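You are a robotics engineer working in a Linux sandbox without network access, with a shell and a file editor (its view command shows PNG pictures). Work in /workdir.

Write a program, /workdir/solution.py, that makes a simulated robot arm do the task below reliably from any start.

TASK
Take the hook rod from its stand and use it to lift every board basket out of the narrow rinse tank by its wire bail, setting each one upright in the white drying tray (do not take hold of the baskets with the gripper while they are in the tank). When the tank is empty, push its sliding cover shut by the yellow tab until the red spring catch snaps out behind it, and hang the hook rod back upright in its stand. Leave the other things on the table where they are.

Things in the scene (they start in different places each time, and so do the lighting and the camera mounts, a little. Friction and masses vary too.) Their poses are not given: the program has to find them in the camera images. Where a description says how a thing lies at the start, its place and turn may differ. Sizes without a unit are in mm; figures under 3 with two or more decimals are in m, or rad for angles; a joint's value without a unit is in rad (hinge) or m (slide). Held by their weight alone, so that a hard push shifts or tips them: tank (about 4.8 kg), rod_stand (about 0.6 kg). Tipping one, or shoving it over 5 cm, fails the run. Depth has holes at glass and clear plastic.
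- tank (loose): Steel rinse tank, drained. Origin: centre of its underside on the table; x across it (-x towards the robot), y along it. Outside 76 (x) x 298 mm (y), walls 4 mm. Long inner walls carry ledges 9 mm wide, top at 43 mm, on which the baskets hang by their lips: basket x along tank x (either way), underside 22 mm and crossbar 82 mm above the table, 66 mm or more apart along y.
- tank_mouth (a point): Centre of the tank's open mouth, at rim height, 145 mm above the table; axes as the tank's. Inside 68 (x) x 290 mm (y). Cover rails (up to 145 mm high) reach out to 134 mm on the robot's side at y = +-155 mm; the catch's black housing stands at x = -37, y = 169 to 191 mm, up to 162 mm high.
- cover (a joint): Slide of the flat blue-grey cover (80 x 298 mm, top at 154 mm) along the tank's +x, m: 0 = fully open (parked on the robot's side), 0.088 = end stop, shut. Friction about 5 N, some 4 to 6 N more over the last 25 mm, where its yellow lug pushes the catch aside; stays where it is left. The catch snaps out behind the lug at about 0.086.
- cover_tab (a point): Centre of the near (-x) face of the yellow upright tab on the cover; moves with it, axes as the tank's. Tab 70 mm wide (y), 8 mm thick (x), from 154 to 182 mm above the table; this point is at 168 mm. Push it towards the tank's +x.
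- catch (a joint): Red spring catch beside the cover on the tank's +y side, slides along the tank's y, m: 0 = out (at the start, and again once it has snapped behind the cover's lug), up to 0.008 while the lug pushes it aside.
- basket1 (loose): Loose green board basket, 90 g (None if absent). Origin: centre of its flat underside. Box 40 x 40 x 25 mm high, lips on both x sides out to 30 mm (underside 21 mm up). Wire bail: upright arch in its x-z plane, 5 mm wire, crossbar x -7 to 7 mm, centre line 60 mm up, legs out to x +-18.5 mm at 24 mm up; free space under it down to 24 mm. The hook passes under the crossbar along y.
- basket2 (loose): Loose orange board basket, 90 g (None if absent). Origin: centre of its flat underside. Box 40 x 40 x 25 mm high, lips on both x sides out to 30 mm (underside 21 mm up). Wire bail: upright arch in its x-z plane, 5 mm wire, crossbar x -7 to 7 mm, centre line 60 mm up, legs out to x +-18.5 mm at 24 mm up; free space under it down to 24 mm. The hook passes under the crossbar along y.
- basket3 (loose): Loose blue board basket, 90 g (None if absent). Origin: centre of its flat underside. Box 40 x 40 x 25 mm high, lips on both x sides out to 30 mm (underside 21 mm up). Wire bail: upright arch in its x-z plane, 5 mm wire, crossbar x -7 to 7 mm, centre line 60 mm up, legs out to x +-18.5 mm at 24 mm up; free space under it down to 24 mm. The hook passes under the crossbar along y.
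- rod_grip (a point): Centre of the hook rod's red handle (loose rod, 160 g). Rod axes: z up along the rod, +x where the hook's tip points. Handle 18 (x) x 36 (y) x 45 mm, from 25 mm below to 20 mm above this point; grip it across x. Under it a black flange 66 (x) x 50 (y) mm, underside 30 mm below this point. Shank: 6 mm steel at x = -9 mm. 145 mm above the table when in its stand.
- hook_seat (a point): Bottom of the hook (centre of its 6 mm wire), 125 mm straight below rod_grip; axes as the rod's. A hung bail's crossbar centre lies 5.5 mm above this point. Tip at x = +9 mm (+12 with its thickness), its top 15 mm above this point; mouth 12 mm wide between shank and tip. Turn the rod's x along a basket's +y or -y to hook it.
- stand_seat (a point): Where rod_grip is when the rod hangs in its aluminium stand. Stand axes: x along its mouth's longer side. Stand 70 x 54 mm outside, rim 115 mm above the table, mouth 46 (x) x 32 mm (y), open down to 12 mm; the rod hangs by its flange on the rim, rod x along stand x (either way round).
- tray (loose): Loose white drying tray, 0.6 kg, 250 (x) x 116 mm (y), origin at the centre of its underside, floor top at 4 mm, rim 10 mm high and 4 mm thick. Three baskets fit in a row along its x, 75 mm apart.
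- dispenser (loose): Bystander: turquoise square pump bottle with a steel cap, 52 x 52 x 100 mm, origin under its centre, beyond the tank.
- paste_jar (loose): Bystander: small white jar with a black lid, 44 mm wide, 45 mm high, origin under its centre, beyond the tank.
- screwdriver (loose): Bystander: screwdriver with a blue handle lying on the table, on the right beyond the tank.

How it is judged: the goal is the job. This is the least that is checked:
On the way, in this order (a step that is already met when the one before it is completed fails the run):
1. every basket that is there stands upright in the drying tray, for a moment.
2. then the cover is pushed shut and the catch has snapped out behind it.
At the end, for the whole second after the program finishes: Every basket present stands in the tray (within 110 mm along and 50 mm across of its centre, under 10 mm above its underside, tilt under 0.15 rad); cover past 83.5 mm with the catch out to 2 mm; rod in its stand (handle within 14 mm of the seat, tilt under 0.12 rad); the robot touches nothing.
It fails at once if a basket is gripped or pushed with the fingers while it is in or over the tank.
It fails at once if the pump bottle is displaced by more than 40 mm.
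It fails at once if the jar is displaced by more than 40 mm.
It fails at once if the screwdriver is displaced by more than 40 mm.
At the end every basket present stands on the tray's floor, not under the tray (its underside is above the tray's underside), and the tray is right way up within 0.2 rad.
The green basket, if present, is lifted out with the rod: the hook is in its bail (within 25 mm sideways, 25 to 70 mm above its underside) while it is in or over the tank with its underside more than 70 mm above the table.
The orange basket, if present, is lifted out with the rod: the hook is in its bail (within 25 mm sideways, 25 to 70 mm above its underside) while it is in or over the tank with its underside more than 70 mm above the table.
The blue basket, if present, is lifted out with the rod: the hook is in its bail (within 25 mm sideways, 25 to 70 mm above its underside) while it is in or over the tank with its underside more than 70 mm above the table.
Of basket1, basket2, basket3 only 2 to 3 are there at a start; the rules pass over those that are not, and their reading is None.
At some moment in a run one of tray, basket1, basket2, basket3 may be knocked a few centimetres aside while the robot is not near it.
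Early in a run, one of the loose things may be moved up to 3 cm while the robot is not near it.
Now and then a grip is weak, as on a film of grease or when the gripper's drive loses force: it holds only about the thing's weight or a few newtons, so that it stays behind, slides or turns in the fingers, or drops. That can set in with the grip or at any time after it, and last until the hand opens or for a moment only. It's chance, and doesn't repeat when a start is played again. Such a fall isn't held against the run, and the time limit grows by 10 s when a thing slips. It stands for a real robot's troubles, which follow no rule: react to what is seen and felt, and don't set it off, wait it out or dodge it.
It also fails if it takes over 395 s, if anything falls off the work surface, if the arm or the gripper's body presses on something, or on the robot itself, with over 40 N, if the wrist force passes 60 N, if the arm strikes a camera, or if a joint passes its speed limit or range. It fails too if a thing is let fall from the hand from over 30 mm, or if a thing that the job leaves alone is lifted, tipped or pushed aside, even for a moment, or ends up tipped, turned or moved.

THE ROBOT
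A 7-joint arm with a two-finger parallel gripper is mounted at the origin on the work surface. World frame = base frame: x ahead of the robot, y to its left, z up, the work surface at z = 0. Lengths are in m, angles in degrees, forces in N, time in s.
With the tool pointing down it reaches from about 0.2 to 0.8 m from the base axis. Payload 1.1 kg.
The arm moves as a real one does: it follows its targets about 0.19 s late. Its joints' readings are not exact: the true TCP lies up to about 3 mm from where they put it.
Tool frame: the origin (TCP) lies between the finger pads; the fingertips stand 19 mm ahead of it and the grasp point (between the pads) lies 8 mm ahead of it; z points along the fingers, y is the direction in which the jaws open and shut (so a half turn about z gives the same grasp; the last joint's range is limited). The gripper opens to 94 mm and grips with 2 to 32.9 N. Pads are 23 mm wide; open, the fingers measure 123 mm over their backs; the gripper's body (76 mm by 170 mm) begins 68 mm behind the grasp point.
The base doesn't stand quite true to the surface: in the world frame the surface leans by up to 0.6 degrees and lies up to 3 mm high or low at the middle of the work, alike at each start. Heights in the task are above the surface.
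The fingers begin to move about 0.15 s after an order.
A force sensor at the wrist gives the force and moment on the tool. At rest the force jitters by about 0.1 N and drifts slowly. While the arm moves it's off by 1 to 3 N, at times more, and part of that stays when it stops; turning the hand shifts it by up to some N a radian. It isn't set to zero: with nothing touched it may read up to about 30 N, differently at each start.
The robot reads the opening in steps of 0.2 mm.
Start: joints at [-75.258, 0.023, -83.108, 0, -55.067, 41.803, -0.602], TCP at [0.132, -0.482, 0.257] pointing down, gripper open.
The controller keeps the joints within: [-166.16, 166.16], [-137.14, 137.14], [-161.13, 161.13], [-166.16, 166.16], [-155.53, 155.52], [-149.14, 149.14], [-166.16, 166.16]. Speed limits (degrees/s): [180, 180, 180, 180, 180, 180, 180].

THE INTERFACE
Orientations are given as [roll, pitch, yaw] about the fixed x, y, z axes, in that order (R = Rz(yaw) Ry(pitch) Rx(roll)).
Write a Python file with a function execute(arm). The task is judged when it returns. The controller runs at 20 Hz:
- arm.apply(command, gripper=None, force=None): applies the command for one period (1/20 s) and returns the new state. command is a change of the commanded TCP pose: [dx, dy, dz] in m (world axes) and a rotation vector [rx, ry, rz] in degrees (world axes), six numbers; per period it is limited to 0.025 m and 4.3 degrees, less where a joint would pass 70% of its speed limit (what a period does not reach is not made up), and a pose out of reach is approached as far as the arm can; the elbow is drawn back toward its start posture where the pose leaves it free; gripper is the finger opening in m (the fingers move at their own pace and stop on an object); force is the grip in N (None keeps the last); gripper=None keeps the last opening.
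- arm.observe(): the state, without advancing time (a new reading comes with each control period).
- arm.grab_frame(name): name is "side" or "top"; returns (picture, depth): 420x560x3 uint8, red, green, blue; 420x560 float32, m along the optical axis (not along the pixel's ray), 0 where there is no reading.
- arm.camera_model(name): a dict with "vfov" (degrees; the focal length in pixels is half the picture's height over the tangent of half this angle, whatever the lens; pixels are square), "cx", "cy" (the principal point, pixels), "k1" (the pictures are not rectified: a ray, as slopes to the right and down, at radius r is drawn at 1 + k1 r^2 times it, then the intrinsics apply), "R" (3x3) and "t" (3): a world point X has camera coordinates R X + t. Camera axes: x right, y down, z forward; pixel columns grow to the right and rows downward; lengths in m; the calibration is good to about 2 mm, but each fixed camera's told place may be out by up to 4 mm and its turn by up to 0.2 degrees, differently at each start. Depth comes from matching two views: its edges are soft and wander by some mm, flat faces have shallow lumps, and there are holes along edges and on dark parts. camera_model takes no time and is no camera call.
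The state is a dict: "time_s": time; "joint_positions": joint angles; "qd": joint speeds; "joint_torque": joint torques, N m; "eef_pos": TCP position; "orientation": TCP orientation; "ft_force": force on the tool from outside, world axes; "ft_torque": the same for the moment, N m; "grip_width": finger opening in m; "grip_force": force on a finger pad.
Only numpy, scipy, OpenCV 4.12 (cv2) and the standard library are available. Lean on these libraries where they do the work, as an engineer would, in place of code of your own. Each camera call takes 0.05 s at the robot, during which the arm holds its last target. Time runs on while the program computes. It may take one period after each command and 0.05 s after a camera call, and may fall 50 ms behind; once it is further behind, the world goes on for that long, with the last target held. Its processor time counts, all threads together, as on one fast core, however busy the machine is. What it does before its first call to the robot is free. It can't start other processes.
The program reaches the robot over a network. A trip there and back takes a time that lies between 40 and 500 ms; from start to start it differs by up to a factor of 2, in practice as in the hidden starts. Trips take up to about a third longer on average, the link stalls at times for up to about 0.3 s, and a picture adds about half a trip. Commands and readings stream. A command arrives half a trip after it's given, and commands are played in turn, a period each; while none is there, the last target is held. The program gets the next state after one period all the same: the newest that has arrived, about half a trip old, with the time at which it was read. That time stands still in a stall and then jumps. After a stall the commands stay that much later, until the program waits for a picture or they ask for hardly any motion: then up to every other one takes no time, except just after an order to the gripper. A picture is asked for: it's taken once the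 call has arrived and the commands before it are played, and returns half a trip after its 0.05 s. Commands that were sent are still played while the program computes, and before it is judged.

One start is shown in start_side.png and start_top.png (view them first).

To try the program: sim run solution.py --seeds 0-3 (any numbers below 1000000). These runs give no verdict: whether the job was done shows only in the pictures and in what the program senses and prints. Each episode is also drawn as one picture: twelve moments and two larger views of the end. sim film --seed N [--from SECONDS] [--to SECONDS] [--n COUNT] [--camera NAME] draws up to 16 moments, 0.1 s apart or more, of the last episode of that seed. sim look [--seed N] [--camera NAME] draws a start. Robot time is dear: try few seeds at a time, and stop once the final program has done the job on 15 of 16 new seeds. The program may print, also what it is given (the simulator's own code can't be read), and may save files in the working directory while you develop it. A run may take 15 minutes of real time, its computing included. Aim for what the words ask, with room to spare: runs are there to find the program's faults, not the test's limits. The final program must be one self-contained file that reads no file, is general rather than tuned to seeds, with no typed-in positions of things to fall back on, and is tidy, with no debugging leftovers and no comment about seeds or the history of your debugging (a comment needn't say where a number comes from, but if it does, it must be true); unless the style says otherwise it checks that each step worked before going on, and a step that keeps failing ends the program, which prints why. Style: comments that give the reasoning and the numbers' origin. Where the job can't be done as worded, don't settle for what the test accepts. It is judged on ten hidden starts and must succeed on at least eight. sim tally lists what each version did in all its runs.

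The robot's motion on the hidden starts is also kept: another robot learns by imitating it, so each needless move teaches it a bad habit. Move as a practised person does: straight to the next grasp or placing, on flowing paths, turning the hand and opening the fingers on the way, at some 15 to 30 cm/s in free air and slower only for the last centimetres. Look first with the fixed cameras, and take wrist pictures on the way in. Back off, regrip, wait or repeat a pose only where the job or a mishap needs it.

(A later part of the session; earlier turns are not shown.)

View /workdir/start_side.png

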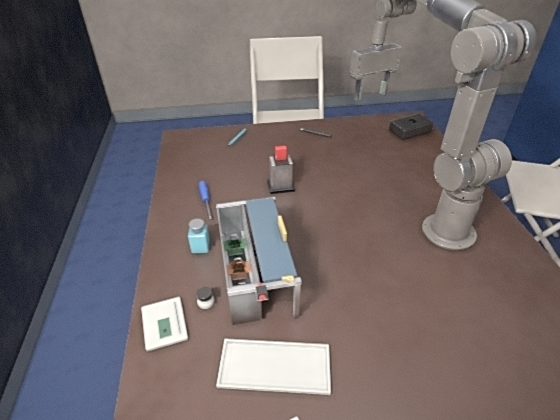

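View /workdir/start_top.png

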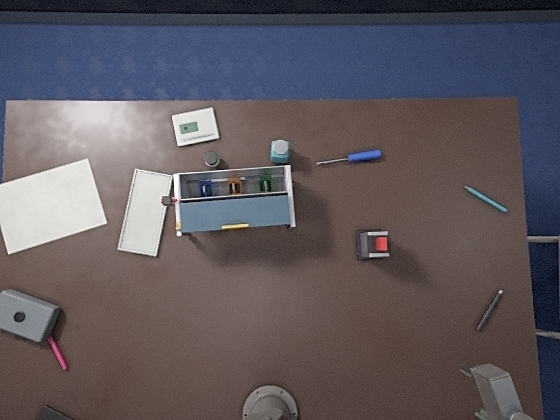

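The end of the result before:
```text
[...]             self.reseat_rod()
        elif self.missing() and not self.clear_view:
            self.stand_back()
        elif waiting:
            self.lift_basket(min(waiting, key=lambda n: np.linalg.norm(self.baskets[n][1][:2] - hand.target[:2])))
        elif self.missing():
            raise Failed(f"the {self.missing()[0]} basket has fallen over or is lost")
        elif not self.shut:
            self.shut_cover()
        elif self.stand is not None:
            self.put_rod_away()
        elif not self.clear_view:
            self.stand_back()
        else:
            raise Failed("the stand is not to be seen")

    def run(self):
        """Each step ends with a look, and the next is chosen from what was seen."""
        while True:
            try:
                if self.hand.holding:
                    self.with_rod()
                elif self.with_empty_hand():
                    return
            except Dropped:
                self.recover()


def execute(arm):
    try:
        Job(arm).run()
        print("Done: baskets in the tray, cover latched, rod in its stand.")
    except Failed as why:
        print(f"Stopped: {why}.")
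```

View /workdir/pics/look_10.png

```bash
cd /workdir; cat cap.py ld.py; ls data | tr '\n' ' '; cat dev.py; cat ends.py; sim tally | tail -3 | cut -c1-1500
```

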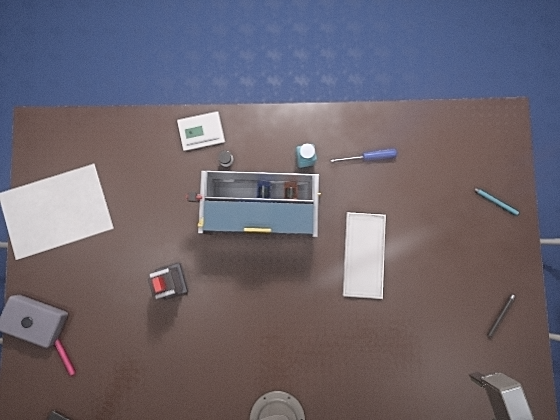

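```text
import numpy as np, pickle, time, os
def execute(arm):
    out={'frames':[], 'st':arm.observe()}
    for n in ('top','side'):
        out[n]=arm.camera_model(n)
    for i in range(3):
        for n in ('top','side'):
            t=arm.observe()['time_s']
            out['frames'].append((n,)+tuple(arm.grab_frame(n)))
            print(n,t,arm.observe()['time_s'])
    k=len(os.listdir('/workdir/data'))
    pickle.dump(out,open('/workdir/data/c%d_%d.pkl'%(k,int(time.time()*1000)%100000),'wb'))
    print(out['st'],out['top'],out['side'])
import pickle
exec(open('p1.py').read()); exec(open('p2.py').read())
np.set_printoptions(suppress=True,linewidth=200)
f3=lambda p:None if p is None else np.round([p[0]*1e3,p[1]*1e3,np.degrees(p[2])],1)
def ld(k):
    D=pickle.load(open('data/s%s.pkl'%k,'rb'))
    cams={n:Camera(m) for n,m in D['models'].items()}
    for n,c in cams.items(): c.R,c.t,c.depth_scale=D['cams'][n]
    return D,cams
c0_93098.pkl c1_93377.pkl c2_93396.pkl c3_93863.pkl c4_98204.pkl c5_99270.pkl e0.pkl e1.pkl i1225.pkl i14124.pkl i14707.pkl i16674.pkl i18585.pkl i19706.pkl i20297.pkl i20798.pkl i23408.pkl i26564.pkl i27979.pkl i28935.pkl i3008.pkl i31935.pkl i33049.pkl i34843.pkl i35392.pkl i40335.pkl i42354.pkl i4503.pkl i5306.pkl i5683.pkl i6235.pkl i6257.pkl r15001.pkl r19276.pkl r34281.pkl s10343.pkl s1225.pkl s14124.pkl s14707.pkl s15001.pkl s16674.pkl s18496.pkl s18585.pkl s19276.pkl s19706.pkl s20297.pkl s20798.pkl s22265.pkl s23408.pkl s26564.pkl s27979.pkl s28935.pkl s3008.pkl s31935.pkl s33049.pkl s34281.pkl s34500.pkl s34843.pkl s35392.pkl s40335.pkl s42354.pkl s4503.pkl s5178.pkl s5180.pkl s5306.pkl s5683.pkl s6235.pkl s6257.pkl s6448.pkl s8269.pkl s8389.pkl 
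f3=lambda p:np.round([p[0]*1e3,p[1]*1e3,np.degrees(p[2])],1)
np.set_printoptions(suppress=True,linewidth=200)
_execute=execute
class Rec:
    def __init__(s,arm): s.arm=arm; s.log=[]; s.shots=[]; s.firm=False; s.f=33
    def camera_model(s,n): return s.arm.camera_model(n)
    def observe(s): return s.arm.observe()
    def grab_frame(s,n):
        f=s.arm.grab_frame(n); st=s.arm.observe()
        s.shots.append((n,f,st['time_s'],st, JOB[0].hand.target.copy() if hasattr(JOB[0],'hand') else None))
        if not hasattr(s,'fh'): s.fh=open('/workdir/data/i%d.pkl'%int(abs(s.arm.camera_model('top')['t'][0])*1e6),'wb')
        if INCREMENTAL:
            import pickle; pickle.dump((s.shots[-1],[(c.R,c.t,c.depth_scale) for c in JOB[0].cams],getattr(JOB[0],'tank',None),{n:s.arm.camera_model(n) for n in ('top','side')}),s.fh); s.fh.flush()
        return f
    def apply(s,c,g=None,f=None):
        if f is not None: s.f=f
        if 'SABOTAGE' in globals(): g,f=SABOTAGE(s,JOB[0],g,f)
        st=s.arm.apply(c,g,f); h=JOB[0].hand
        s.log.append((h.target.copy(),h.pose(),st))
        firm=st['grip_force']>20
        if s.firm and not firm and h.holding: print('!! WEAK',round(st['time_s'],2),round(st['grip_force'],1),h.pose().round(3))
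        if firm and not s.firm: print('!! firm',round(st['time_s'],2))
        s.firm=firm
        return st
JOB=[None]; INCREMENTAL=False
_init=Job.__init__
def _i(s,arm): JOB[0]=s; _init(s,arm)
Job.__init__=_i
def execute(arm):
    import pickle
    r=Rec(arm)
    try: _execute(r)
    except Dropped:
        print('!! DROPPED',JOB[0].hand.state['time_s'],JOB[0].hand.pose().round(3)); h=JOB[0].hand
        h.move([(hand_at(h.target,.35,np.pi),.2),(hand_at([.25,-.15],.35,np.pi),.25)],.05); JOB[0].look()
    finally:
        m={n:arm.camera_model(n) for n in ('top','side')}; J=JOB[0]
        k=int(abs(m['top']['t'][0])*1e6); print('saved',k)
        pickle.dump(dict(models=m,log=r.log,shots=r.shots,cams={n:(c.R,c.t,c.depth_scale) for n,c in zip(m,J.cams)},tank=J.tank),open('/workdir/data/s%d.pkl'%k,'wb'))
def _wrap(name,show):
    f=getattr(Job,name)
    def g(s,*a):
        r=f(s,*a); print('   ',name,*show(s,r)); return r
    setattr(Job,name,g)
_wrap('survey',lambda s,r:(f3(s.tank),f3(s.tray),{n:(w,f3(p).tolist()) for n,(w,p) in s.baskets.items()}))
_wrap('check_rod',lambda s,r:(np.round([s.slide*1e3,s.shift*1e3,s.tilt*57.3],1),s.loose,s.suspect))
_wrap('read_facing',lambda s,r:(s.twist,r))
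_wrap('stand_back',lambda s,r:())
_wrap('check_cover',lambda s,r:((local(s.tank,s.cover)*1e3).round(1),f3(s.tank),s.shut))
_fh=find_hanging_rod
def find_hanging_rod(v):
    r=_fh(v); J=JOB[0]
    if r is not None and getattr(J,'stand',None) is not None: print('    in stand',(local(J.stand,r)*1e3).round(1))
    return r
import sys,glob,cv2,numpy as np,re
rows=[]
for s in sys.argv[1:]:
    f=re.search(r'picture: (\S+)',open('fin_%s.txt'%s).read()).group(1)
    im=cv2.imread(f)[675:]; im=im[70:440].copy(); cv2.putText(im,s,(5,25),0,.8,(0,255,255),2); rows.append(im)
cv2.imwrite('pics/ends.png',np.vstack(rows))
version 33, sab_609.py: 1 runs, on seeds 609; peak wrist force 33 N, highest fall 3 mm, largest shift of a thing to be left alone 0 mm
version 34, solution.py: 12 runs, on seeds 700-711; peak wrist force 35 N, highest fall 2 mm, largest shift of a thing to be left alone 0 mm
version 35, solution.py as it stands: 12 runs, on seeds 800-811; peak wrist force 35 N, highest fall 2 mm, largest shift of a thing to be left alone 0 mm
```

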